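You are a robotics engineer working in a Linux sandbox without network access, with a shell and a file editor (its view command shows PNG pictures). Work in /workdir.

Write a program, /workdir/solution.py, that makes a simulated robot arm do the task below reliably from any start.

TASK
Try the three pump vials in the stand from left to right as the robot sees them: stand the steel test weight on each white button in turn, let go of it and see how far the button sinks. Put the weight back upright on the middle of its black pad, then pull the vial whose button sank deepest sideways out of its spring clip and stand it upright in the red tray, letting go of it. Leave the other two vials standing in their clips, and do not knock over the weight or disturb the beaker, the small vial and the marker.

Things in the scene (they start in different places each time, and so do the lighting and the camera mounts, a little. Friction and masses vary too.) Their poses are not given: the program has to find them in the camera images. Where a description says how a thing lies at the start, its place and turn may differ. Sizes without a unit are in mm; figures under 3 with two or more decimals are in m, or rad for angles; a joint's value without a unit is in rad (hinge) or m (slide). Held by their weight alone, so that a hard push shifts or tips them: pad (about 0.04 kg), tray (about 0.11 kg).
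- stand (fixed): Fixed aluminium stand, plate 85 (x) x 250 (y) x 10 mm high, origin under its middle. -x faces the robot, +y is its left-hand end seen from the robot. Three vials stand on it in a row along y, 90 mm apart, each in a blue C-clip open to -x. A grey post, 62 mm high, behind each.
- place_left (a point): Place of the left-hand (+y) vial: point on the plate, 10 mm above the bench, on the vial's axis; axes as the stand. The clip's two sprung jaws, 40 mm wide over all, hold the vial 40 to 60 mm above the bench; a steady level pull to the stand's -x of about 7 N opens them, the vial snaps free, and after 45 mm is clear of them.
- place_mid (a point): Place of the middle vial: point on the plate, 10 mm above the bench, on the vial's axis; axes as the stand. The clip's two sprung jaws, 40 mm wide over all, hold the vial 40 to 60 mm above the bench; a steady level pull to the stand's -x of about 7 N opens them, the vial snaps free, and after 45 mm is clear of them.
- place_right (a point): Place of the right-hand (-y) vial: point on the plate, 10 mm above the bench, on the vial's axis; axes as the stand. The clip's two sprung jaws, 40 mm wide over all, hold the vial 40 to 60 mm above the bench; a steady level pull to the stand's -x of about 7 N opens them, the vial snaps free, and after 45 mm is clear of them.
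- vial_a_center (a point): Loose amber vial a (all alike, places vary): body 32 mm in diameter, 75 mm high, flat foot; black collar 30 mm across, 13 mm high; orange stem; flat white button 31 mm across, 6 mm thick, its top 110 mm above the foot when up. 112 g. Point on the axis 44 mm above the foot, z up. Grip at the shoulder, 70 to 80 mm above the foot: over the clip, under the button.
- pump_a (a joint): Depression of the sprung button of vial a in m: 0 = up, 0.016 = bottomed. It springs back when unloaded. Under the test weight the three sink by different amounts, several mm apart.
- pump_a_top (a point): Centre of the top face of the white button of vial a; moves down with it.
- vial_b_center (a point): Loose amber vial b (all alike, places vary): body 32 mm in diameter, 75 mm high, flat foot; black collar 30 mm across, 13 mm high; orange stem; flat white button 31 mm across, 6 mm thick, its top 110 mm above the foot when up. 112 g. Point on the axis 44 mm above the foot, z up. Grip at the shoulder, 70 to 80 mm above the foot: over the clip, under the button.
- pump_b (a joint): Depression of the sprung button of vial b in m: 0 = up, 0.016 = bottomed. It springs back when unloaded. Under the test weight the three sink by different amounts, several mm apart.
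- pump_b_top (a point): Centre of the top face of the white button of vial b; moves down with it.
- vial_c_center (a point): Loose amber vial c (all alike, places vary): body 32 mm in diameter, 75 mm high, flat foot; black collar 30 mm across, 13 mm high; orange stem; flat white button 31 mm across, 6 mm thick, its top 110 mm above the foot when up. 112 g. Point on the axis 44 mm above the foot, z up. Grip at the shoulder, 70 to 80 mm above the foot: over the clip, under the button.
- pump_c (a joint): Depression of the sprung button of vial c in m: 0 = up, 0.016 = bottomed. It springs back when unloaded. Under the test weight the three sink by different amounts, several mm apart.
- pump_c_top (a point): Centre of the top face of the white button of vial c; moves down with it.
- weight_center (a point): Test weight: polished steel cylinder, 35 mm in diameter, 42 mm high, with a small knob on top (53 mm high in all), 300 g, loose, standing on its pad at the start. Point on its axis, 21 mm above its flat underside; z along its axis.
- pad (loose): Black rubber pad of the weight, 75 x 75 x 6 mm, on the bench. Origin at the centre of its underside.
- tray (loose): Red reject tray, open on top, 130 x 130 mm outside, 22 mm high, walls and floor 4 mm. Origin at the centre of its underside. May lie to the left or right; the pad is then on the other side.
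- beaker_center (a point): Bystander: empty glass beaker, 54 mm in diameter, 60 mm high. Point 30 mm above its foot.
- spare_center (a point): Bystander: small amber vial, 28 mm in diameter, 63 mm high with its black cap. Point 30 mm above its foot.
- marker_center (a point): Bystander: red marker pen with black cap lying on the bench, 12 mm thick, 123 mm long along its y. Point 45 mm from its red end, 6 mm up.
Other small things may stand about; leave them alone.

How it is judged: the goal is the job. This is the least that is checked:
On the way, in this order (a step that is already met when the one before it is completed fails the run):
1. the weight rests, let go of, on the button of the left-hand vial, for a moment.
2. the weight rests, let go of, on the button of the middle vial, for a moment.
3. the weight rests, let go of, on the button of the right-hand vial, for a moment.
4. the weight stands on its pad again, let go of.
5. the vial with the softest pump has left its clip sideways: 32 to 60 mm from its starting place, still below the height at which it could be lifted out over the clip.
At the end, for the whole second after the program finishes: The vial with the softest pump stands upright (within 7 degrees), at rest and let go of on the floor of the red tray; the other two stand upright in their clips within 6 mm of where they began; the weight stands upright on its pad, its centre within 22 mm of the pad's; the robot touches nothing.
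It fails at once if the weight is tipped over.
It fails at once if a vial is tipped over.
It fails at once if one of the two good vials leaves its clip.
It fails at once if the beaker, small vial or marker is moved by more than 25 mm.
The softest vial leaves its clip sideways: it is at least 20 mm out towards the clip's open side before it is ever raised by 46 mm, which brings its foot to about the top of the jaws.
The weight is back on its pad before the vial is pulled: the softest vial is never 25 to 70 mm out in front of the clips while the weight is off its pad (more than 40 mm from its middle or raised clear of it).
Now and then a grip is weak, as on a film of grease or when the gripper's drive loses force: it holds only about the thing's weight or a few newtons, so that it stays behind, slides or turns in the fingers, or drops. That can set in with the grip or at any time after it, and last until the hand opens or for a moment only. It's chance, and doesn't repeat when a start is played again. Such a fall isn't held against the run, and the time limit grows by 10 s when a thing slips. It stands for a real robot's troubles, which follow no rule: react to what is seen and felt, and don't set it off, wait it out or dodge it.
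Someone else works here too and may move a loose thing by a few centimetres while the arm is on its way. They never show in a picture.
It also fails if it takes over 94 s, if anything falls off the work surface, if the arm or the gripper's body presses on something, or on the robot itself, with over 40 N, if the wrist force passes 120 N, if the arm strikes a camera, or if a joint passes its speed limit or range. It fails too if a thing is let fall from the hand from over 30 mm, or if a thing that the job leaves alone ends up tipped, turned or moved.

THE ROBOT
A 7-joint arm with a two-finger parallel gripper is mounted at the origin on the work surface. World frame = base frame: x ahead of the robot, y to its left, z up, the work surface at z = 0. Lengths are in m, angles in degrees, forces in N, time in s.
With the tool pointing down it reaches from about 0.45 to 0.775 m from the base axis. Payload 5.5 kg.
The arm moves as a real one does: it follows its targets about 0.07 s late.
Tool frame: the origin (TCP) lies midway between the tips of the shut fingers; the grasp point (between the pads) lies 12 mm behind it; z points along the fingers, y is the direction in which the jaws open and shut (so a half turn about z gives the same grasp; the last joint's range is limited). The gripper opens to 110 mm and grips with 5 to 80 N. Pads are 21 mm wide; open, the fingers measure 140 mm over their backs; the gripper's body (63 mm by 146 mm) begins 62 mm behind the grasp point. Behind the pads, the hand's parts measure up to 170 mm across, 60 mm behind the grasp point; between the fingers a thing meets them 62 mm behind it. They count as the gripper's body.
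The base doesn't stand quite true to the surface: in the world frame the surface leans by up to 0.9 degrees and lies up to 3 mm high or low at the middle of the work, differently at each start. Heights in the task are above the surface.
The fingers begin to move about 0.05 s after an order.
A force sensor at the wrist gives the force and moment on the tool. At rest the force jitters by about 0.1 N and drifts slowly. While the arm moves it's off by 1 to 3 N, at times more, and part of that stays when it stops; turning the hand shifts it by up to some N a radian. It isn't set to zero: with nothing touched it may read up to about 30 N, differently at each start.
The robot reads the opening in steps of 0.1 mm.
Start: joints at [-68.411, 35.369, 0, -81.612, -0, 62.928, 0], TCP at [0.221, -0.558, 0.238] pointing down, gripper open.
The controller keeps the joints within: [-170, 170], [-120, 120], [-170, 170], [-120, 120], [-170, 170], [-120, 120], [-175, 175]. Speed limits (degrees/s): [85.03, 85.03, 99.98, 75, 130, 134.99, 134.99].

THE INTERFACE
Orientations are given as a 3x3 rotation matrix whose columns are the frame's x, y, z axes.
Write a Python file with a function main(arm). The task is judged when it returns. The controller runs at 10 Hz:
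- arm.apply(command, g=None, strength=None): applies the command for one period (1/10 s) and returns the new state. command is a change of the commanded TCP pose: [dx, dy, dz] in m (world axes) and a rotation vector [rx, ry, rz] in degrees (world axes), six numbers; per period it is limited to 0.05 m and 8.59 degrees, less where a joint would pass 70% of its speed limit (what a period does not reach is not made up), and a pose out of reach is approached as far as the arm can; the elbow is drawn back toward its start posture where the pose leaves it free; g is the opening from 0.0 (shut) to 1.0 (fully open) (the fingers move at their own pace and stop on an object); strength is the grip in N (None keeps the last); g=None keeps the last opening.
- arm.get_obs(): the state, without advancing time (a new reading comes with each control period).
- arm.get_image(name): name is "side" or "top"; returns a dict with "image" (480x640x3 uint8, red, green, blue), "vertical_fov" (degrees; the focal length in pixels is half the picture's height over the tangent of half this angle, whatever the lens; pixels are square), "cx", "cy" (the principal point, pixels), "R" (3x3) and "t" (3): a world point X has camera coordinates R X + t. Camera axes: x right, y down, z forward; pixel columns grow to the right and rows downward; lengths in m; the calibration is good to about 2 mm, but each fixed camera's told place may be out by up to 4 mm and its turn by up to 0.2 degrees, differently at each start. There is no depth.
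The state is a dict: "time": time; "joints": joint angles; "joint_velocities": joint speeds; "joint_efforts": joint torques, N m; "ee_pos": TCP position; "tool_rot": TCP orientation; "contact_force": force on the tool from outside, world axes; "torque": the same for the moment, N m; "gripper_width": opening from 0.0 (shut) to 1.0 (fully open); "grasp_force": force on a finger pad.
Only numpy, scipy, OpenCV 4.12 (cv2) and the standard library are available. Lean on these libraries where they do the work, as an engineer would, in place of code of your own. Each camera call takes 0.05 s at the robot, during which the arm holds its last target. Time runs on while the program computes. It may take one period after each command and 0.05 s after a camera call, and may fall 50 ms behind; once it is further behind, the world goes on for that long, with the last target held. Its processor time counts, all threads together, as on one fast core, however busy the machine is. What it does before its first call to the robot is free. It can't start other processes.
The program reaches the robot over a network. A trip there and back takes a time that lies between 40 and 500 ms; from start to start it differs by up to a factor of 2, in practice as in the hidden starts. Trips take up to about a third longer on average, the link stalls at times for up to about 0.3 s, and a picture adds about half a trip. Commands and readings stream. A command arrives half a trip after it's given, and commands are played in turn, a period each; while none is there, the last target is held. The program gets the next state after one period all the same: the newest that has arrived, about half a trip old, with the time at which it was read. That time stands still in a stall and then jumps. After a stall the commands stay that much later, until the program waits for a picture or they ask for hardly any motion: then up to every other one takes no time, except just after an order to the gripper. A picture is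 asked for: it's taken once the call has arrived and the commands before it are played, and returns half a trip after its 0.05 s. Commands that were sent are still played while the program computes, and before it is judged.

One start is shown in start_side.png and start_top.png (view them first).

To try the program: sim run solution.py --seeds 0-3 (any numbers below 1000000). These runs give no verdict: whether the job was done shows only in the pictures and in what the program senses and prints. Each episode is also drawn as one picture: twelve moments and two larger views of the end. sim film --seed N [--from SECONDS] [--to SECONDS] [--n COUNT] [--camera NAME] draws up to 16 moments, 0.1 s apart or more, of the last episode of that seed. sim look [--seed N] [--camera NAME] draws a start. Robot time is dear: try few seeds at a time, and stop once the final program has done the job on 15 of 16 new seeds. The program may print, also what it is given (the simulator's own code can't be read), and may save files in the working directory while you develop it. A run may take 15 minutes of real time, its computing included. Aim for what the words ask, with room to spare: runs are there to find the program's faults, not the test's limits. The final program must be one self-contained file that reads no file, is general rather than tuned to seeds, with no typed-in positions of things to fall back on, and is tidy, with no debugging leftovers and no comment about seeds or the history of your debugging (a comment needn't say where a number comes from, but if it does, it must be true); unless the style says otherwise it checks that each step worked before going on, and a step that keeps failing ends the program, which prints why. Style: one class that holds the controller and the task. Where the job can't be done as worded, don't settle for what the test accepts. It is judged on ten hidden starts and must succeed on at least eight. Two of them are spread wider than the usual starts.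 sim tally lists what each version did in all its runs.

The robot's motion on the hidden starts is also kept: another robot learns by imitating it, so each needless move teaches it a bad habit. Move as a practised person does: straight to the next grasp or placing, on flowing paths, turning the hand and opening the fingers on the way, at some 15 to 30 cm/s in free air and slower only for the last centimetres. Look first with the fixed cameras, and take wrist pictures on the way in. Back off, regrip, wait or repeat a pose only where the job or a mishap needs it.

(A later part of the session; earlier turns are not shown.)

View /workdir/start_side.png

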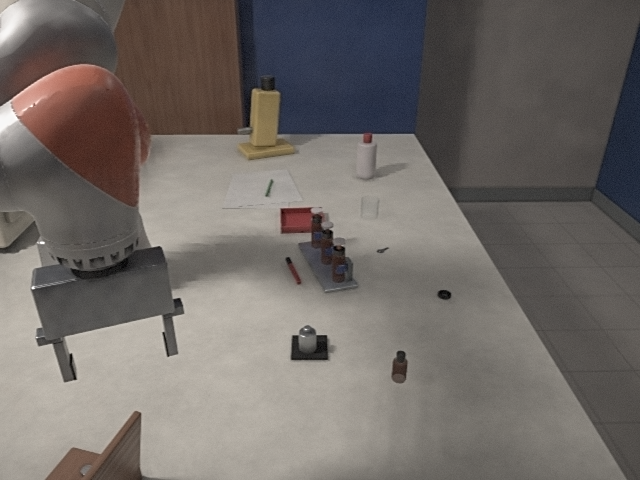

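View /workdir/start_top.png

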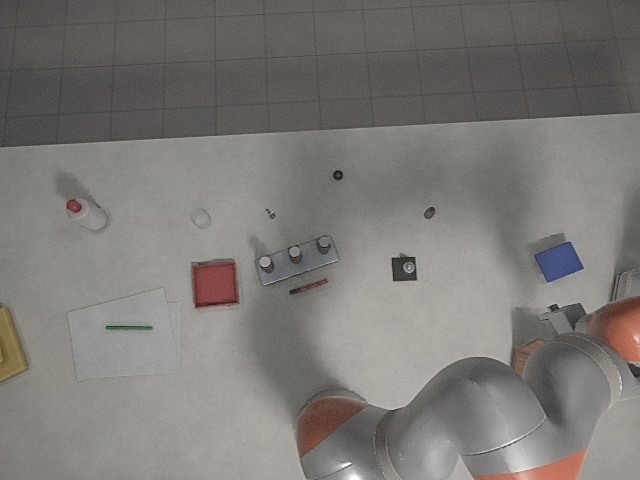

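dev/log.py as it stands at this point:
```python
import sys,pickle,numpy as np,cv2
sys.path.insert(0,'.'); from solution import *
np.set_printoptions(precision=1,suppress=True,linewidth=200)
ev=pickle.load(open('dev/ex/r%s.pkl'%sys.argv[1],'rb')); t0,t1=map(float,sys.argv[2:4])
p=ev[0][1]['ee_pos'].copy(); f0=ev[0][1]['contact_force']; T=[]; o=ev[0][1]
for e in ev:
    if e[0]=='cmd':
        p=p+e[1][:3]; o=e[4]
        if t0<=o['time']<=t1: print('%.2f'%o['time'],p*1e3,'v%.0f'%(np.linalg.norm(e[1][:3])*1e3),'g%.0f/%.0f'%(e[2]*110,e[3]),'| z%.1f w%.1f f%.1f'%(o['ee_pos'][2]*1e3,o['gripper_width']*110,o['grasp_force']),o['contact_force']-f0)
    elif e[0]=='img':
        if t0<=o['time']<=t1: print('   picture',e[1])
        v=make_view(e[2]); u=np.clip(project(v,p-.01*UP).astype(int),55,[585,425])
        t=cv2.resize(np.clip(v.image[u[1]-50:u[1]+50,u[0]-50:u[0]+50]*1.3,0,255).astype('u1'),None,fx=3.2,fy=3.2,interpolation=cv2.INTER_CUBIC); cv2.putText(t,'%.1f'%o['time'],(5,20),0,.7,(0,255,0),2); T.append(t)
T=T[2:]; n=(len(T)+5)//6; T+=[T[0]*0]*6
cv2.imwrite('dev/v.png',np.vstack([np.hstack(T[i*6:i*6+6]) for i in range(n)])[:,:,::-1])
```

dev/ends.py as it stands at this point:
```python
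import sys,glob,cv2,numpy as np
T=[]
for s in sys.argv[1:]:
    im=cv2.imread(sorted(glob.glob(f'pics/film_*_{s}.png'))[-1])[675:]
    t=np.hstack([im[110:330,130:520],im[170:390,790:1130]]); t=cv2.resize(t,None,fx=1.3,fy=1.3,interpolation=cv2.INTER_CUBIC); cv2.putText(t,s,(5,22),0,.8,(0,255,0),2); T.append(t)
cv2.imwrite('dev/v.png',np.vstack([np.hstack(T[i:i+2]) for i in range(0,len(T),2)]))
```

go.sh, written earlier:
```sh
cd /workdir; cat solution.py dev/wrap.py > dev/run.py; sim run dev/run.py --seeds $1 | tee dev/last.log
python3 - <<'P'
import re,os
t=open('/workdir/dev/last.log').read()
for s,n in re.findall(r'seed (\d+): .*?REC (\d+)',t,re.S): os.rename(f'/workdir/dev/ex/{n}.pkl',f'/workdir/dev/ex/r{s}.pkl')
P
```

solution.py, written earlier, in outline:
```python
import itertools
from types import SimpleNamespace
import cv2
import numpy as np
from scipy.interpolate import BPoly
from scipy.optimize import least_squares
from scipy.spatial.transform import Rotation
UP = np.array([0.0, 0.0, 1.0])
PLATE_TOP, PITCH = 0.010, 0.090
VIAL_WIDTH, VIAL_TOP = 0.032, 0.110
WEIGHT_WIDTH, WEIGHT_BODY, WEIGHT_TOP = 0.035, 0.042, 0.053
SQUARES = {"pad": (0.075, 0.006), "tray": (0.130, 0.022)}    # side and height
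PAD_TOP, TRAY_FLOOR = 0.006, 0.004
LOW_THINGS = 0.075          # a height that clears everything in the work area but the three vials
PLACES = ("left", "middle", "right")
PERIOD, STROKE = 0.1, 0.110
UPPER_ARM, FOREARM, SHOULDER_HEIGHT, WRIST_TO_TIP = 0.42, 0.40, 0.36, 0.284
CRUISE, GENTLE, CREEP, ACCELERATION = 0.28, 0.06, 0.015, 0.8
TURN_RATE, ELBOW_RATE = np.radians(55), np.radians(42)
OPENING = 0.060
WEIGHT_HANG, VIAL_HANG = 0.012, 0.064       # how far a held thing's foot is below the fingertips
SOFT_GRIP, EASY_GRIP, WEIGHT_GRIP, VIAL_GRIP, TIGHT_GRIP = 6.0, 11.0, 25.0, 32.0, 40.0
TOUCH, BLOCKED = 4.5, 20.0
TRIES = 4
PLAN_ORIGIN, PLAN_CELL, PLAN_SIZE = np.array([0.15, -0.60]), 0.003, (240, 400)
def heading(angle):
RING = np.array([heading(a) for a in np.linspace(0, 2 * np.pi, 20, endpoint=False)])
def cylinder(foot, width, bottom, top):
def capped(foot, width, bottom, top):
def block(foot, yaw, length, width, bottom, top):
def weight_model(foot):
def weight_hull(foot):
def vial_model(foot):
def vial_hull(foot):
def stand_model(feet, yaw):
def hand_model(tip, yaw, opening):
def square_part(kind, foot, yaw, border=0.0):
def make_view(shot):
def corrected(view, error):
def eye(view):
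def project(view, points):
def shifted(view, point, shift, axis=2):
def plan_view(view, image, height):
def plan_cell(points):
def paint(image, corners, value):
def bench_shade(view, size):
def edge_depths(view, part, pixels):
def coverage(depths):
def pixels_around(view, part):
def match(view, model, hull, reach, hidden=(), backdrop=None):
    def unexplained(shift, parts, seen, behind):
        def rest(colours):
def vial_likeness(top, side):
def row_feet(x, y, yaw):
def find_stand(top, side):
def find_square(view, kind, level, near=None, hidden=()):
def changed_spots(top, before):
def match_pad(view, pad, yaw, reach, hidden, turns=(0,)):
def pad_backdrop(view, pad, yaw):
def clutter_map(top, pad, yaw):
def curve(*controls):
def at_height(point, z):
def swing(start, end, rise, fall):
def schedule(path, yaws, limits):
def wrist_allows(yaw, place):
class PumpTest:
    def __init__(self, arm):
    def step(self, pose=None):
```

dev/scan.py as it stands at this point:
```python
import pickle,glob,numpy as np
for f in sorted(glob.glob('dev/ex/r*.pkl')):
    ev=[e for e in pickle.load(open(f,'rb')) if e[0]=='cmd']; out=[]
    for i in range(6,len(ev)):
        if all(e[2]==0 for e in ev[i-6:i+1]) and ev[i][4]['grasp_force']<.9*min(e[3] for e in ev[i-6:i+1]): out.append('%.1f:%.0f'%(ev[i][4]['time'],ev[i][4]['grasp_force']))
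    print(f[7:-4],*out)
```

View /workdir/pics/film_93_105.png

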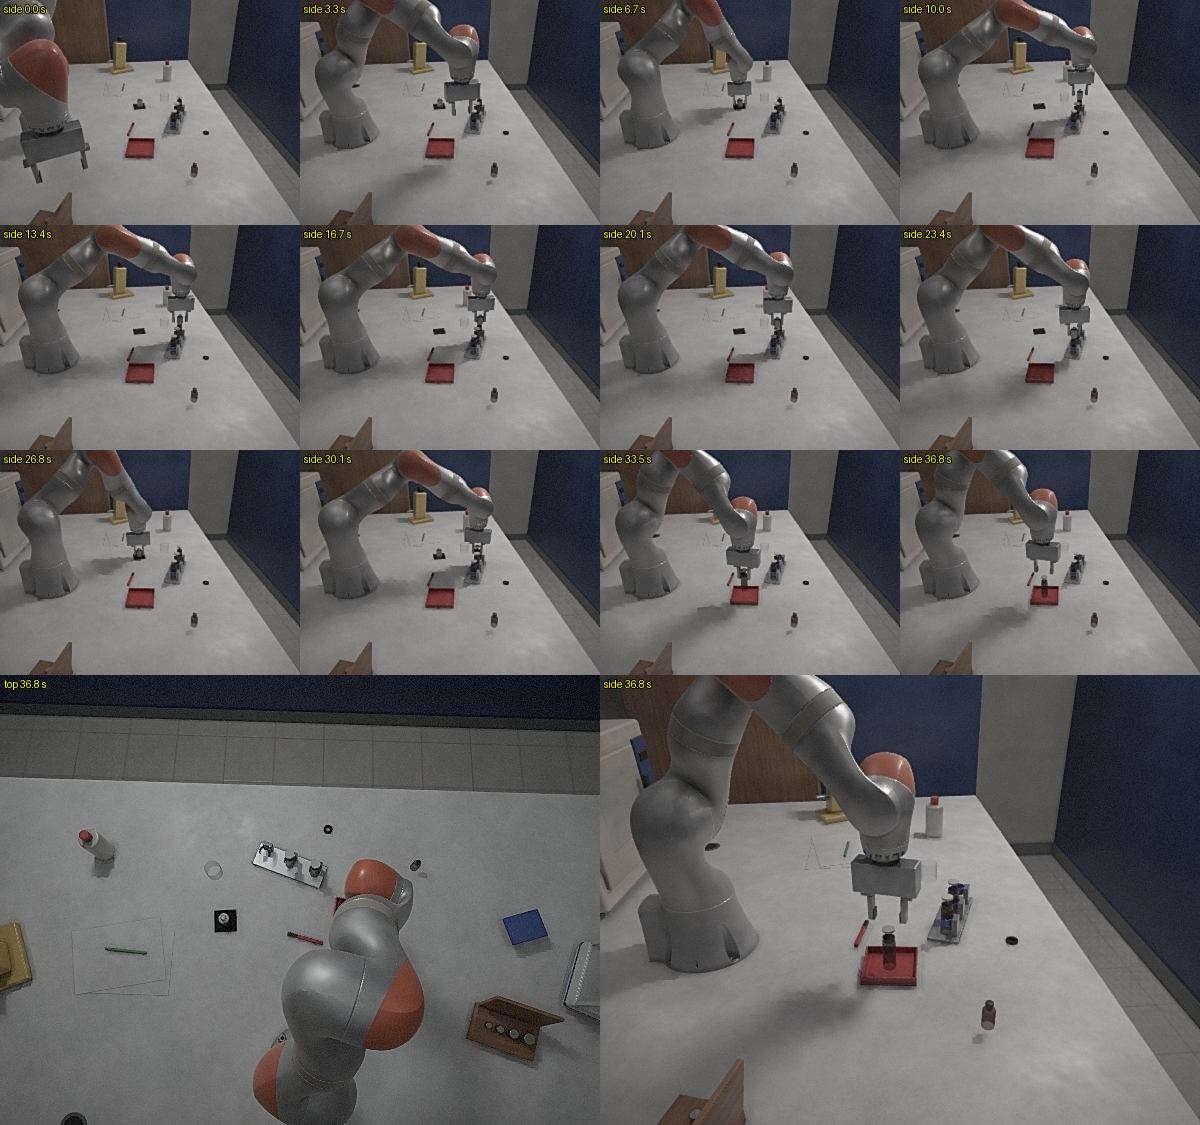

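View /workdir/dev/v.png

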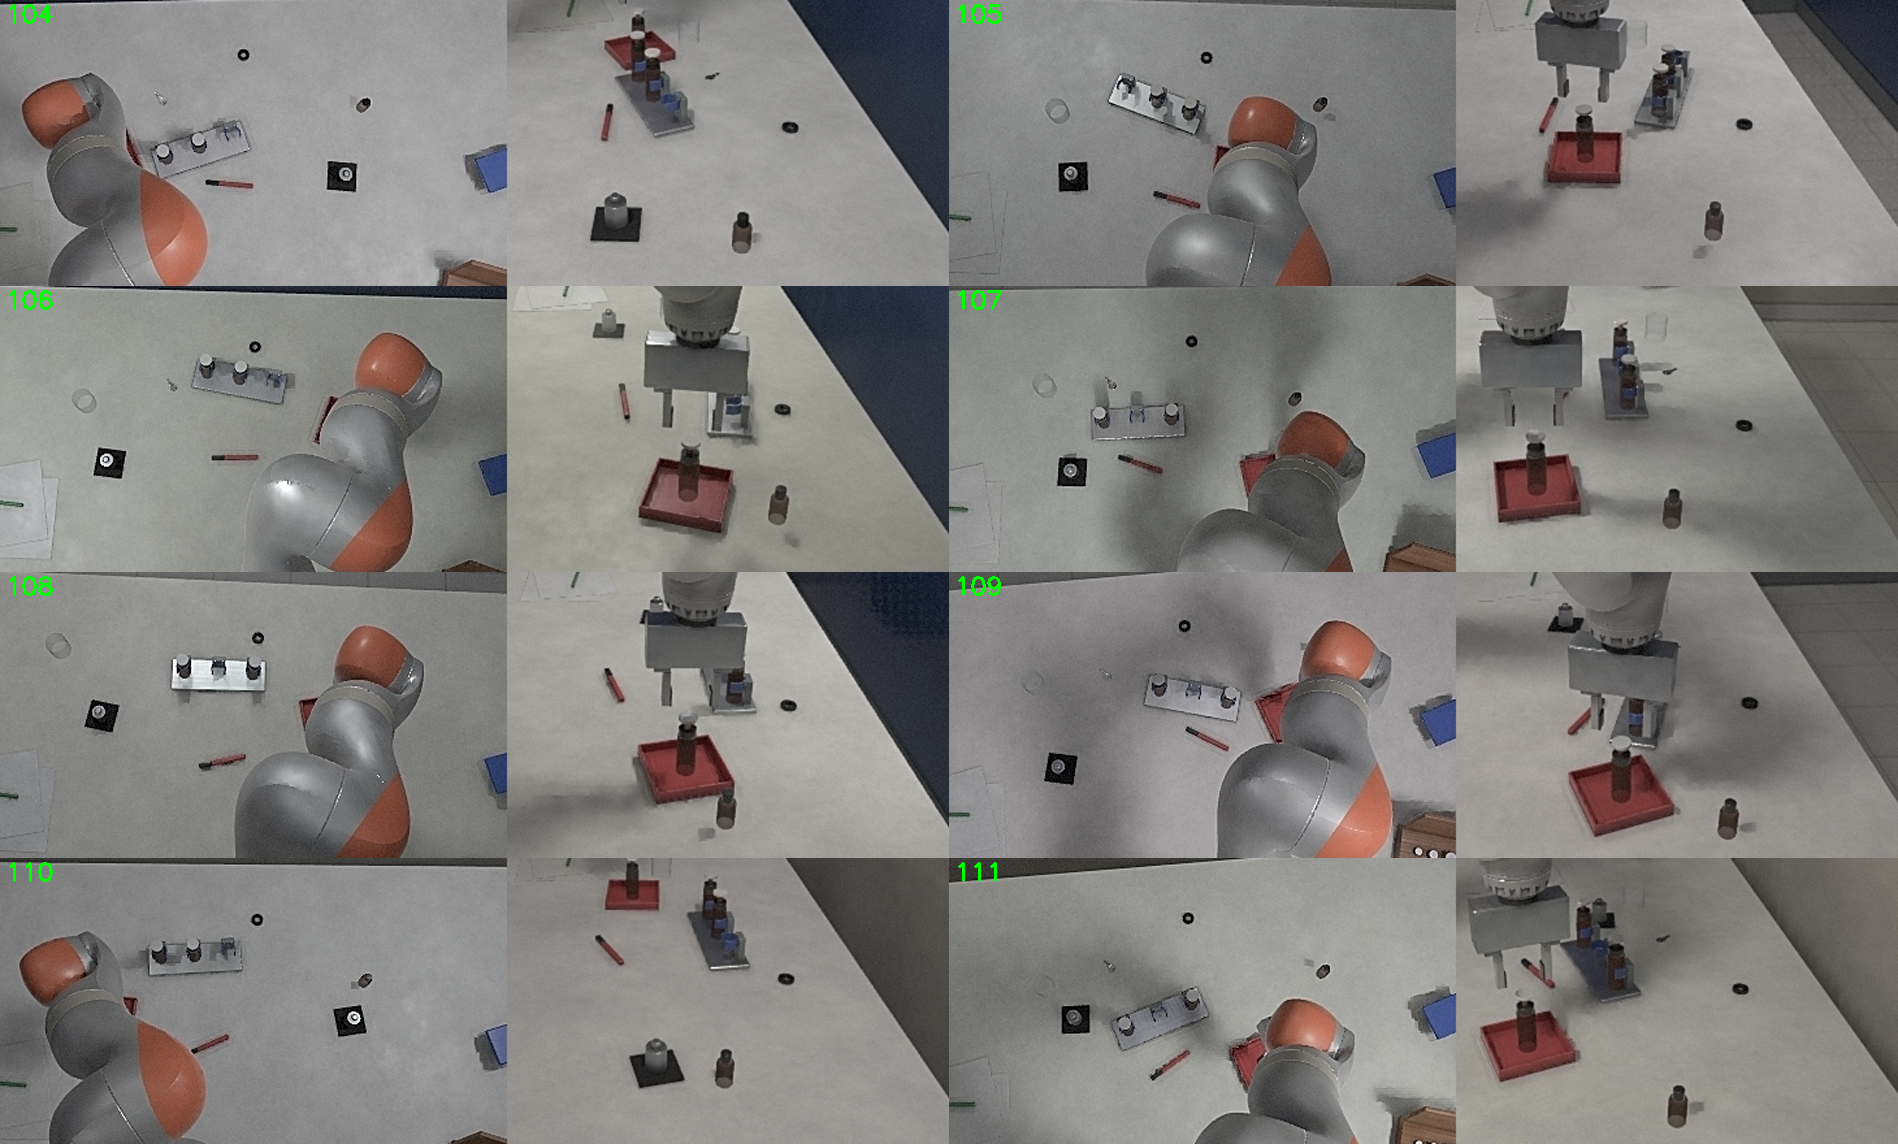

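```bash
cd /workdir && sim film --seed 105 --from 11.5 --to 16 --n 16 --camera side; cp pics/part_*_105.png dev/a.png; sim film --seed 105 --from 16.3 --to 20.8 --n 16 --camera side; ls -t pics | head -3
```

```text
picture: /workdir/pics/part_1_105.png
picture: /workdir/pics/part_2_105.png
part_2_105.png
part_1_105.png
film_97_111.png
```

```bash
cd /workdir && python3 - <<'P'
import cv2,numpy as np
T=[]
for f in('pics/part_1_105.png','pics/part_2_105.png'):
    im=cv2.imread(f)
    for r in range(4):
        for c in range(4):
            t=im[r*225:(r+1)*225,c*300:(c+1)*300]; z=cv2.resize(t[60:140,155:205],None,fx=4.5,fy=4.5,interpolation=cv2.INTER_CUBIC); z[:14,:70]=t[2:16,:70]; T.append(z)
cv2.imwrite('dev/v.png',np.vstack([np.hstack(T[i:i+8]) for i in range(0,32,8)]))
P
```

View /workdir/dev/v.png

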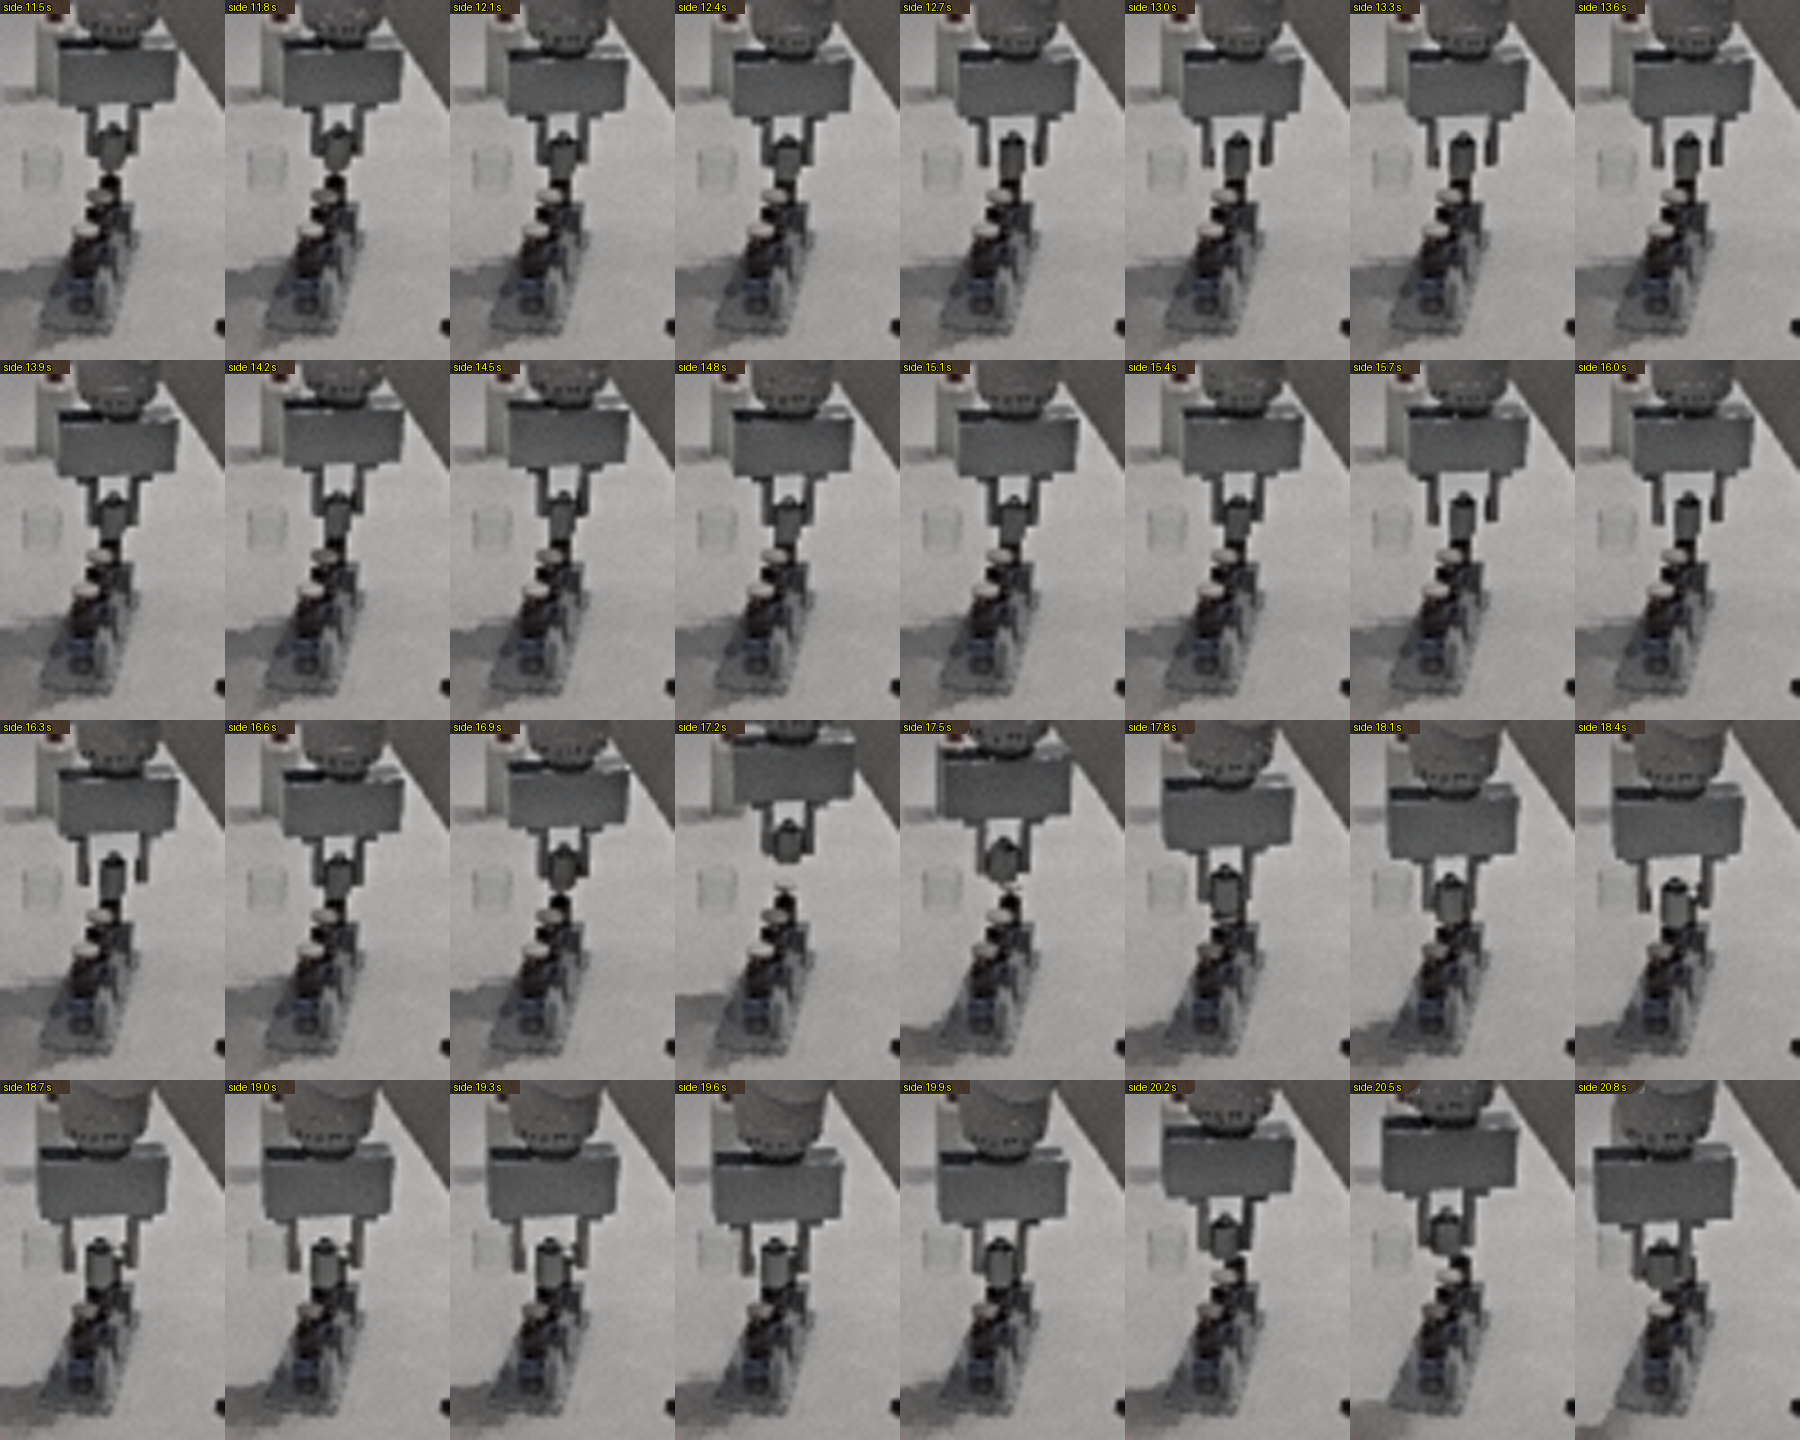

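```bash
cd /workdir && bash dev/go.sh 105; python3 dev/log.py 105 9.5 13
```

```text
seed 105: ran (31.36 s, 0.6 s of it while the program computed)
  peaks (forces smoothed over 0.04 s; joint_speed as a share of its limit): {'wrist_N': 13.32, 'joint_speed': 0.54}; upsets: ['tray was moved 29 mm at 26.1 s']
  printed:
    The buttons sank 12.4, 8.4, 5.4 mm from left to right: the left pump is the softest.
    The tray has been moved by 31 mm.
    Done: the weight is on its pad and the softest vial stands in the tray.
    REC 02611472
seed 105 drawn, picture: /workdir/pics/film_98_105.png
1 run
9.76 [682.6 161.3 129.3] v0 g60/25 | z129.3 w60.0 f0.0 [ 0.5 -0.   0.3]
   picture side
10.08 [682.6 161.3 126.6] v3 g60/25 | z129.3 w60.0 f0.0 [0.5 0.1 0.3]
10.19 [682.6 161.3 121.6] v5 g60/25 | z128.8 w60.0 f0.0 [ 0.2 -0.1  1.2]
10.28 [682.6 161.3 118.9] v3 g60/25 | z126.3 w60.0 f0.0 [ 0.9 -0.1  1.4]
10.39 [682.6 161.3 118.9] v0 g0/25 | z121.5 w60.0 f0.0 [ 0.2  0.1 -0.6]
10.43 [682.6 161.3 118.9] v0 g0/25 | z120.2 w60.0 f0.0 [ 0.5  0.7 -0.2]
10.59 [682.6 161.3 118.9] v0 g0/25 | z118.9 w34.4 f25.0 [-0.7 -0.3  0.4]
10.68 [682.6 161.3 122.7] v4 g0/25 | z118.9 w34.4 f25.0 [-0.3 -0.2  0.2]
10.78 [682.6 161.3 134.1] v11 g0/25 | z118.9 w34.4 f25.0 [-0.3 -0.3  0.2]
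10.89 [682.6 161.3 150.4] v16 g0/25 | z120.6 w34.4 f25.0 [ 0.6  0.1 -1.3]
10.98 [681.5 157.5 162.2] v12 g0/25 | z126.8 w34.4 f25.0 [-1.2 -0.2 -3.6]
11.08 [677.  142.2 171.9] v19 g0/25 | z139.9 w34.4 f25.0 [-0.1  0.7 -4.1]
11.12 [669.1 118.4 177.6] v26 g0/25 | z146.5 w34.4 f25.0 [ 0.1  2.9 -2.3]
11.12 [660.4  95.2 177.1] v25 g0/25 | z146.5 w34.4 f25.0 [ 0.1  2.9 -2.3]
11.40 [654.3  80.5 170.6] v17 g0/25 | z172.0 w34.4 f25.0 [ 0.1 -1.7 -1.6]
11.49 [652.5  76.5 160. ] v11 g0/25 | z172.2 w34.4 f25.0 [ 3.  10.5 -6.2]
11.57 [652.5  76.5 146.4] v14 g0/25 | z175.5 w34.4 f25.0 [ 1.2  2.2 -1.2]
11.69 [652.5  76.5 139. ] v7 g0/25 | z176.7 w34.4 f25.0 [ 0.8 -4.8 -0. ]
11.79 [652.5  76.5 133.1] v6 g0/25 | z171.3 w34.4 f25.0 [-0.  -2.7 -1. ]
11.89 [652.5  76.5 129.6] v4 g0/25 | z161.3 w34.4 f25.0 [ 0.1 -2.1 -1.2]
12.00 [652.5  76.5 129.6] v0 g0/25 | z147.5 w34.4 f25.0 [ 1.   1.3 -6.5]
12.09 [652.5  76.5 129.6] v0 g0/25 | z139.8 w34.4 f25.0 [ 0.6  0.9 -4.2]
12.18 [652.5  76.5 129.6] v0 g0/25 | z134.2 w34.4 f25.0 [ 0.2  0.5 -4.3]
12.29 [652.5  76.5 129.6] v0 g0/25 | z130.0 w34.4 f25.0 [-0.  -0.1 -4.1]
12.38 [652.5  76.5 129.6] v0 g60/25 | z129.4 w34.4 f25.0 [ 0.6  0.1 -2.5]
12.48 [652.5  76.5 129.6] v0 g60/25 | z129.4 w34.4 f25.0 [ 0.5 -0.1 -2.4]
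12.59 [652.5  76.5 129.6] v0 g60/25 | z129.5 w54.2 f0.0 [ 0.6 -0.   0.1]
12.69 [652.5  76.5 129.6] v0 g60/25 | z129.5 w59.2 f0.0 [ 0.6 -0.2  0.1]
12.79 [652.5  76.5 129.6] v0 g60/25 | z129.5 w59.9 f0.0 [ 0.7 -0.1  0.1]
   picture side
```

```bash
cd /workdir && sim run solution.py --seeds 112-115; sim run solution.py --seeds 116-119; python3 dev/ends.py 112 113 114 115 116 117 118 119
```

View /workdir/dev/v.png

```text
seed 112: ran (27.87 s, 1.11 s of it while the program computed)
  peaks (forces smoothed over 0.04 s; joint_speed as a share of its limit): {'wrist_N': 13.67, 'joint_speed': 0.43}
  printed:
    The buttons sank 8.3, 4.7, 12.2 mm from left to right: the right pump is the softest.
    Done: the weight is on its pad and the softest vial stands in the tray.
seed 113: ran (33.95 s, 1.36 s of it while the program computed)
  peaks (forces smoothed over 0.04 s; joint_speed as a share of its limit): {'wrist_N': 12.25, 'joint_speed': 0.52}
  printed:
    The weight is not held as it should be; taking hold again.
    The weight is not held as it should be; taking hold again.
    The buttons sank 10.1, 5.9, 3.1 mm from left to right: the left pump is the softest.
    Done: the weight is on its pad and the softest vial stands in the tray.
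seed 114: ran (12.42 s, 1.1 s of it while the program computed)
  peaks (forces smoothed over 0.04 s; joint_speed as a share of its limit): {'wrist_N': 11.72, 'joint_speed': 0.46}
  printed:
    The weight is 14 mm from where it was expected.
    The weight is not held as it should be; taking hold again.
    The weight is not held as it should be; taking hold again.
    The weight is not held as it should be; taking hold again.
    The weight is not held as it should be; taking hold again.
    Stopped: the weight cannot be stood on the left button.
seed 115: ran (28.61 s, 0.86 s of it while the program computed)
  peaks (forces smoothed over 0.04 s; joint_speed as a share of its limit): {'wrist_N': 11.76, 'joint_speed': 0.49}
  printed:
    The buttons sank 6.8, 11.8, 4.0 mm from left to right: the middle pump is the softest.
    Done: the weight is on its pad and the softest vial stands in the tray.
seed 112 drawn, picture: /workdir/pics/film_102_112.png
seed 113 drawn, picture: /workdir/pics/film_102_113.png
seed 114 drawn, picture: /workdir/pics/film_102_114.png
seed 115 drawn, picture: /workdir/pics/film_102_115.png
4 run
seed 116: ran (32.05 s, 1.02 s of it while the program computed)
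  peaks (forces smoothed over 0.04 s; joint_speed as a share of its limit): {'wrist_N': 12.01, 'joint_speed': 0.39}
  printed:
    The buttons sank 7.4, 10.8, 3.0 mm from left to right: the middle pump is the softest.
    Done: the weight is on its pad and the softest vial stands in the tray.
seed 117: ran (29.41 s, 1.27 s of it while the program computed)
  peaks (forces smoothed over 0.04 s; joint_speed as a share of its limit): {'wrist_N': 13.03, 'joint_speed': 0.47}; upsets: ['tray was moved 29 mm at 24.2 s']
  printed:
    The buttons sank 2.4, 9.9, 6.2 mm from left to right: the middle pump is the softest.
    The tray has been moved by 32 mm.
    Done: the weight is on its pad and the softest vial stands in the tray.
seed 118: ran (30.11 s, 0.97 s of it while the program computed)
  peaks (forces smoothed over 0.04 s; joint_speed as a share of its limit): {'wrist_N': 12.99, 'joint_speed': 0.37}; upsets: ['tray was moved 15 mm at 23.4 s']
  printed:
    The buttons sank 11.1, 6.7, 3.6 mm from left to right: the left pump is the softest.
    The tray has been moved by 18 mm.
    Done: the weight is on its pad and the softest vial stands in the tray.
seed 119: ran (32.47 s, 1.17 s of it while the program computed)
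  peaks (forces smoothed over 0.04 s; joint_speed as a share of its limit): {'wrist_N': 11.82, 'joint_speed': 0.52}; upsets: ['tray was moved 27 mm at 3.1 s']
  printed:
    The buttons sank 2.9, 9.9, 6.6 mm from left to right: the middle pump is the softest.
    The tray has been moved by 27 mm.
    Done: the weight is on its pad and the softest vial stands in the tray.
seed 116 drawn, picture: /workdir/pics/film_106_116.png
seed 117 drawn, picture: /workdir/pics/film_106_117.png
seed 118 drawn, picture: /workdir/pics/film_106_118.png
seed 119 drawn, picture: /workdir/pics/film_106_119.png
4 run
```

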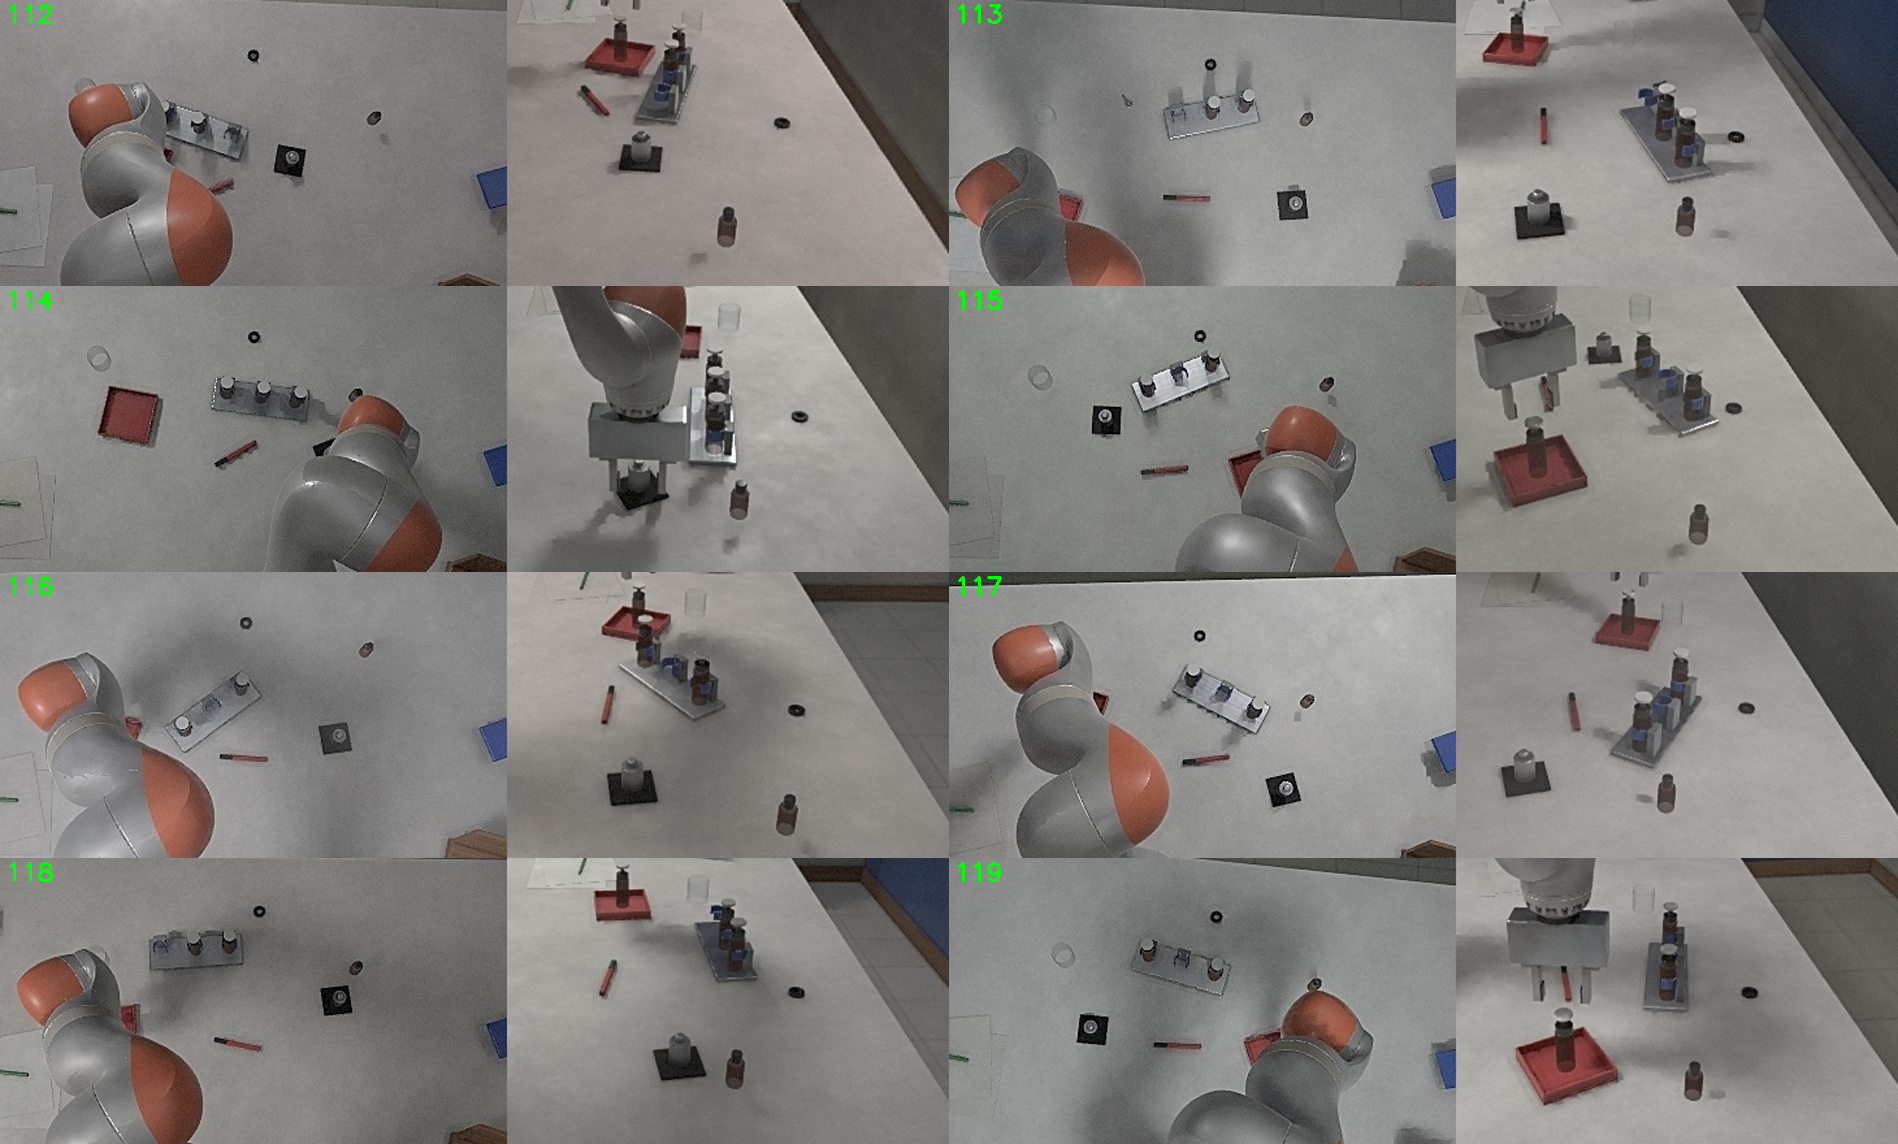

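```bash
cd /workdir && bash dev/go.sh 114; python3 dev/log.py 114 3.5 8.2; cat dev/rep.py
```

View /workdir/dev/v.png

```text
seed 114: ran (12.01 s, 0.79 s of it while the program computed)
  peaks (forces smoothed over 0.04 s; joint_speed as a share of its limit): {'wrist_N': 11.65, 'joint_speed': 0.46}
  printed:
    The weight is 14 mm from where it was expected.
    The weight is not held as it should be; taking hold again.
    The weight is not held as it should be; taking hold again.
    The weight is not held as it should be; taking hold again.
    The weight is not held as it should be; taking hold again.
    Stopped: the weight cannot be stood on the left button.
    REC 01552858
seed 114 drawn, picture: /workdir/pics/film_107_114.png
1 run
3.62 [ 467.9 -262.6   85.7] v4 g60/25 | z86.0 w60.0 f0.0 [-0.2 -0.4 -0.1]
3.71 [ 467.3 -266.5   84. ] v4 g60/25 | z85.8 w60.0 f0.0 [-0.9  0.9 -0.6]
3.82 [ 466.7 -270.3   79.8] v6 g60/25 | z84.9 w60.0 f0.0 [-0.4  0.2  0.4]
3.92 [ 466.3 -273.    68.1] v12 g60/25 | z82.1 w60.0 f0.0 [-1.4  0.9  0.5]
4.02 [ 466.3 -273.1   49.7] v18 g60/25 | z74.4 w60.0 f0.0 [ 0.7 -0.8  0.4]
4.12 [ 466.3 -273.1   36.1] v14 g60/25 | z59.8 w60.0 f0.0 [ 0.4 -0.4 -0.1]
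4.22 [ 466.3 -273.1   29.1] v7 g60/25 | z43.6 w60.0 f0.0 [ 1.3 -0.8 -1.1]
4.32 [ 466.3 -273.1   23.4] v6 g60/25 | z33.0 w60.0 f0.0 [-0.8  0.1  0. ]
4.42 [ 466.3 -273.1   19.9] v3 g60/25 | z26.9 w60.0 f0.0 [-0.1 -0.4 -0.4]
4.52 [ 466.3 -273.1   19.9] v0 g0/25 | z22.1 w60.0 f0.0 [ 0.8 -0.3 -0.7]
4.62 [ 466.3 -273.1   19.9] v0 g0/25 | z19.9 w51.0 f0.0 [ 0.  -0.4 -0.2]
4.72 [ 466.3 -273.1   19.9] v0 g0/25 | z19.8 w30.0 f22.2 [-0.1  1.1  0. ]
4.80 [ 466.3 -273.1   19.9] v0 g0/25 | z19.8 w30.0 f22.2 [-0.2  1.  -0.5]
4.91 [ 466.3 -273.1   19.4] v0 g0/6 | z19.8 w30.0 f22.2 [-0.1  1.  -0.5]
5.01 [ 466.3 -273.1   25.2] v6 g0/6 | z19.7 w30.7 f5.3 [-1.3  0.8  4.4]
5.12 [ 466.3 -273.1   25.2] v0 g0/6 | z21.6 w30.7 f5.4 [-0.5 -0.6 -3.6]
5.21 [ 466.3 -273.1   25.2] v0 g0/6 | z24.9 w30.7 f5.4 [ 0.1 -0.3 -2.3]
5.32 [ 466.3 -273.1   25.2] v0 g60/6 | z25.2 w30.7 f5.4 [-0.1 -0.2 -3.2]
5.42 [ 466.3 -273.1   25.2] v0 g60/6 | z25.2 w39.9 f0.0 [-0.2 -0.2 -0.3]
5.51 [ 466.3 -273.1   25.2] v0 g60/6 | z25.2 w56.9 f0.0 [-0.4 -0.2 -0.2]
5.61 [ 466.3 -273.1   25.2] v0 g60/6 | z25.2 w59.7 f0.0 [-0.3 -0.2 -0.3]
5.72 [ 466.3 -273.1   25.2] v0 g60/6 | z25.2 w60.0 f0.0 [-0.3 -0.2 -0.4]
   picture side
6.06 [ 466.3 -273.1   22.5] v3 g60/6 | z25.2 w60.0 f0.0 [-0.3 -0.3 -0.3]
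6.16 [ 466.3 -273.1   19.9] v3 g60/6 | z23.8 w60.0 f0.0 [-0.3 -0.4  0.2]
6.26 [ 466.3 -273.1   19.9] v0 g0/25 | z21.1 w60.0 f0.0 [ 0.  -0.3 -0.1]
6.35 [ 466.3 -273.1   19.9] v0 g0/25 | z19.9 w48.5 f0.0 [-0.2 -0.1 -0.5]
6.46 [ 466.3 -273.1   19.9] v0 g0/25 | z19.9 w31.6 f23.4 [-1.   0.9  1. ]
6.56 [ 466.3 -273.1   19.9] v0 g0/25 | z19.9 w31.6 f23.4 [-1.   0.7  0.9]
6.66 [ 466.3 -273.1   17.9] v2 g0/6 | z19.9 w32.0 f5.4 [-1.4  0.5  0.4]
6.76 [ 466.3 -273.1   19.9] v2 g0/6 | z19.1 w32.1 f5.9 [-4.3 -1.6 12. ]
6.86 [ 466.3 -273.1   19.9] v0 g0/6 | z19.0 w31.9 f5.6 [-0.6 -0.8 -3.3]
6.96 [ 466.3 -273.1   19.9] v0 g60/6 | z19.8 w31.9 f5.6 [-0.3 -0.6 -2.8]
7.06 [ 466.3 -273.1   19.9] v0 g60/6 | z19.9 w43.4 f0.0 [-0.3 -0.5 -0.2]
7.16 [ 466.3 -273.1   19.9] v0 g60/6 | z19.9 w57.9 f0.0 [-0.2 -0.4 -0.2]
7.26 [ 466.3 -273.1   19.9] v0 g60/6 | z19.9 w59.8 f0.0 [-0.2 -0.4 -0.2]
7.36 [ 466.3 -273.1   19.9] v0 g60/6 | z19.9 w60.0 f0.0 [-0.2 -0.4 -0.4]
   picture side
7.64 [ 466.3 -273.1   19.9] v0 g60/6 | z19.9 w60.0 f0.0 [-0.3 -0.4 -0.3]
7.74 [ 466.3 -273.1   19.9] v0 g0/25 | z19.9 w60.0 f0.0 [-0.2 -0.4 -0.3]
7.83 [ 466.3 -273.1   19.9] v0 g0/25 | z19.9 w51.0 f0.0 [-0.1 -0.4 -0.4]
7.94 [ 466.3 -273.1   19.9] v0 g0/25 | z19.9 w31.4 f23.3 [-0.5  0.5  0.6]
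8.04 [ 466.3 -273.1   19.9] v0 g0/25 | z19.9 w31.4 f23.3 [-0.6  0.5  0.3]
8.14 [ 466.3 -273.1   17.9] v2 g0/6 | z19.9 w31.4 f23.3 [-0.4  0.4  0.3]
import sys,pickle,time,inspect; sys.path.insert(0,'.')
import solution as S
from solution import *
om=S.match; Q=[]
def m(*a,**k):
    r=om(*a,**k); f=sys._getframe(1); n=f.f_code.co_name
    if not Q or Q[-1][0]!=n: Q.append([n])
    Q[-1].append('%.2f'%r[1]); return r
S.match=m
class A:
    def __init__(s,ev):
        s.o=dict(ev[0][1]); s.im=[e for e in ev if e[0]=='img']; s.n=0; s.t=time.process_time(); s.gaps=[]; s.z=[]
    def gap(s):
        d=time.process_time()-s.t
        if d>.06: s.gaps.append('%.2f'%d)
        s.t=time.process_time()
    def get_obs(s): return s.o
    def get_image(s,n):
        s.gap(); s.n+=1; return s.im[s.n-1][2]
    def apply(s,c,g,st):
        s.gap(); w=max(g*.11,.0345 if st!=VIAL_GRIP and s.n<10 or s.n==10 and False else .031)
        s.o=dict(s.o,ee_pos=s.o['ee_pos']+c[:3],gripper_width=w/.11,grasp_force=st if g==0 else 0); return s.o
for sd in sys.argv[1:]:
    a=A(pickle.load(open('dev/ex/r%s.pkl'%sd,'rb'))); Q.clear(); print('seed',sd)
    try: PumpTest(a).run()
    except (RuntimeError,IndexError) as e: print('  !!',repr(e))
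    print('  ',' | '.join(' '.join(q) for q in Q[2:])); print('   cpu',*a.gaps)
```

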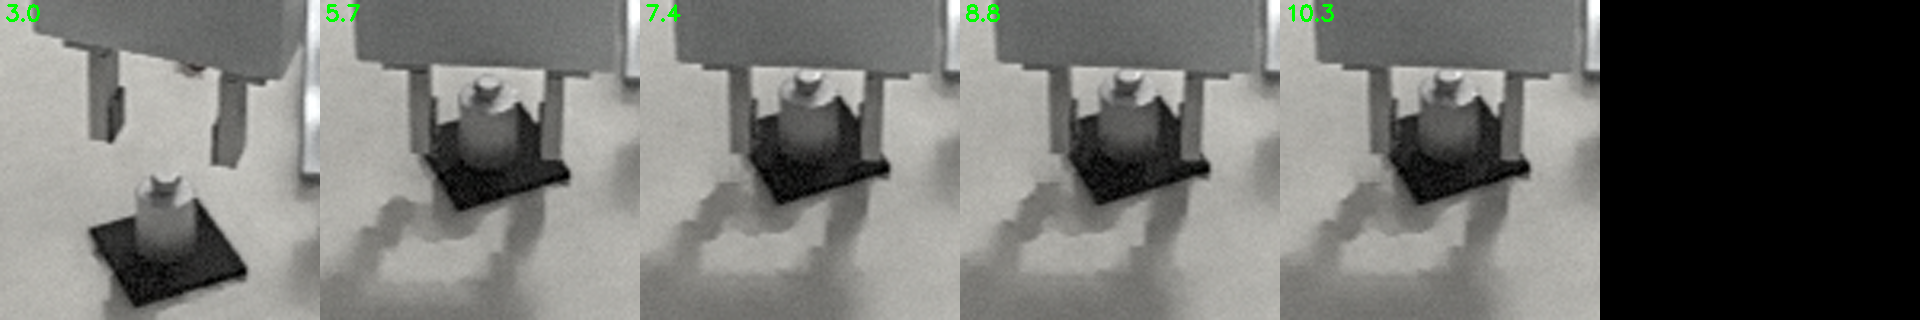

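```bash
cd /workdir && cat > dev/t12.py <<'P'
import sys,pickle,glob; sys.path.insert(0,'.')
import solution as S
from solution import *
def alike(view,before,hull,hidden=()):
    px=pixels_around(view,hull)
    for part in hidden: px=px[edge_depths(view,part,px)[1].min(1)<-1]
    u,v=px.T
    a,b=(cv2.GaussianBlur(x.image.mean(2),(0,0),1) for x in(view,before))
    return np.corrcoef(a[v,u],b[v,u])[0,1]
for f in sorted(glob.glob('dev/ex/r*.pkl')):
    ev=pickle.load(open(f,'rb')); I=[e for e in ev if e[0]=='img']
    class A:
        def get_obs(s): return ev[0][1]
        def get_image(s,n): return [e for e in I if e[1]==n][0][2]
    p=PumpTest(A()); p.survey()
    side=corrected(make_view(I[2][2]),p.camera_error['side']); hid=p.vials_before(side,p.pad)
    e=p.weight_on_pad(side,p.weight,(0,0),hid); s=p.weight_on_pad(side,p.pad,(16,8),hid); n=p.weight_on_pad(side,p.weight,(3,2),hid)
    first=p.first['side']; sh=[]
    for d in([.015,0,0],[0,.015,0],[0,-.015,0]):
        t=project(side,p.weight+d)-project(side,p.weight); m=SimpleNamespace(**vars(side)); m.image=cv2.warpAffine(side.image,np.array([[1,0,t[0]],[0,1,t[1]]]),(640,480)); sh.append(alike(m,first,weight_hull(p.weight)))
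    print(f[7:-4],'exp %.2f %.1f | wide %.2f %.1f | near %.2f %.1f'%(e[1],np.linalg.norm(e[0]-p.weight)*1e3,s[1],np.linalg.norm(s[0]-p.weight)*1e3,n[1],np.linalg.norm(n[0]-p.weight)*1e3),'alike %.2f'%alike(side,first,weight_hull(p.weight)),np.round(sh,2))
P
OMP_NUM_THREADS=1 python3 dev/t12.py
```

```text
r0 exp 0.57 1.1 | wide 0.56 1.0 | near 0.57 1.1 alike 1.00 [0.82 0.83 0.86]
r1 exp 0.84 0.9 | wide 0.84 0.9 | near 0.84 0.9 alike 1.00 [0.79 0.79 0.81]
r105 exp 0.89 1.4 | wide 0.89 1.4 | near 0.89 1.4 alike 0.99 [0.68 0.82 0.88]
r114 exp 0.54 1.9 | wide 0.63 13.6 | near 0.55 1.9 alike 0.99 [0.81 0.87 0.86]
r13 exp 0.00 0.9 | wide 0.00 36.2 | near 0.00 6.6 alike 0.92 [0.51 0.81 0.81]
r2 exp 0.74 1.7 | wide 0.74 1.7 | near 0.74 1.7 alike 1.00 [0.84 0.93 0.93]
r24 exp 0.78 1.3 | wide 0.78 1.3 | near 0.78 1.3 alike 0.99 [0.72 0.91 0.92]
r3 exp 0.50 0.3 | wide 0.50 0.4 | near 0.50 0.3 alike 1.00 [0.77 0.89 0.88]
r35 exp 0.89 2.1 | wide 0.89 2.1 | near 0.89 2.1 alike 0.97 [0.76 0.86 0.87]
r4 exp 0.76 2.9 | wide 0.76 2.9 | near 0.76 2.9 alike 0.95 [0.64 0.69 0.48]
r41 exp 0.81 0.8 | wide 0.81 1.3 | near 0.81 0.8 alike 1.00 [0.63 0.86 0.87]
r44 exp 0.42 1.1 | wide 0.42 1.8 | near 0.42 1.6 alike 1.00 [0.79 0.85 0.87]
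r48 exp 0.83 0.2 | wide 0.83 0.2 | near 0.83 0.2 alike 1.00 [0.8 0.9 0.9]
r5 exp 0.76 2.0 | wide 0.76 2.2 | near 0.76 2.0 alike 1.00 [0.68 0.9  0.88]
r6 exp 0.84 4.3 | wide 0.84 4.4 | near 0.84 4.3 alike 1.00 [0.56 0.83 0.84]
r7 exp 0.60 1.1 | wide 0.60 1.1 | near 0.60 1.0 alike 0.99 [0.56 0.72 0.64]
r8 exp 0.76 2.9 | wide 0.76 3.0 | near 0.76 3.0 alike 0.98 [0.74 0.81 0.83]
r9 exp 0.68 1.1 | wide 0.68 1.1 | near 0.68 1.1 alike 1.00 [0.76 0.82 0.79]
rf10 exp 0.89 0.7 | wide 0.89 0.7 | near 0.89 0.7 alike 1.00 [0.67 0.88 0.87]
rf11 exp 0.79 0.5 | wide 0.79 0.6 | near 0.79 0.5 alike 0.97 [0.72 0.67 0.7 ]
rf12 exp 0.59 2.8 | wide 0.59 2.8 | near 0.59 2.8 alike 0.98 [0.8  0.79 0.67]
rf14 exp 0.85 1.3 | wide 0.85 1.2 | near 0.85 1.3 alike 0.99 [0.61 0.84 0.86]
rf15 exp 0.86 4.8 | wide 0.86 4.7 | near 0.86 4.8 alike 0.97 [0.73 0.74 0.8 ]
rf16 exp 0.78 5.1 | wide 0.78 5.2 | near 0.78 5.2 alike 0.93 [0.7  0.7  0.68]
rf17 exp 0.85 1.6 | wide 0.85 1.5 | near 0.85 1.6 alike 1.00 [0.69 0.86 0.92]
rf18 exp 0.79 0.4 | wide 0.79 0.7 | near 0.79 0.4 alike 1.00 [0.64 0.83 0.84]
```

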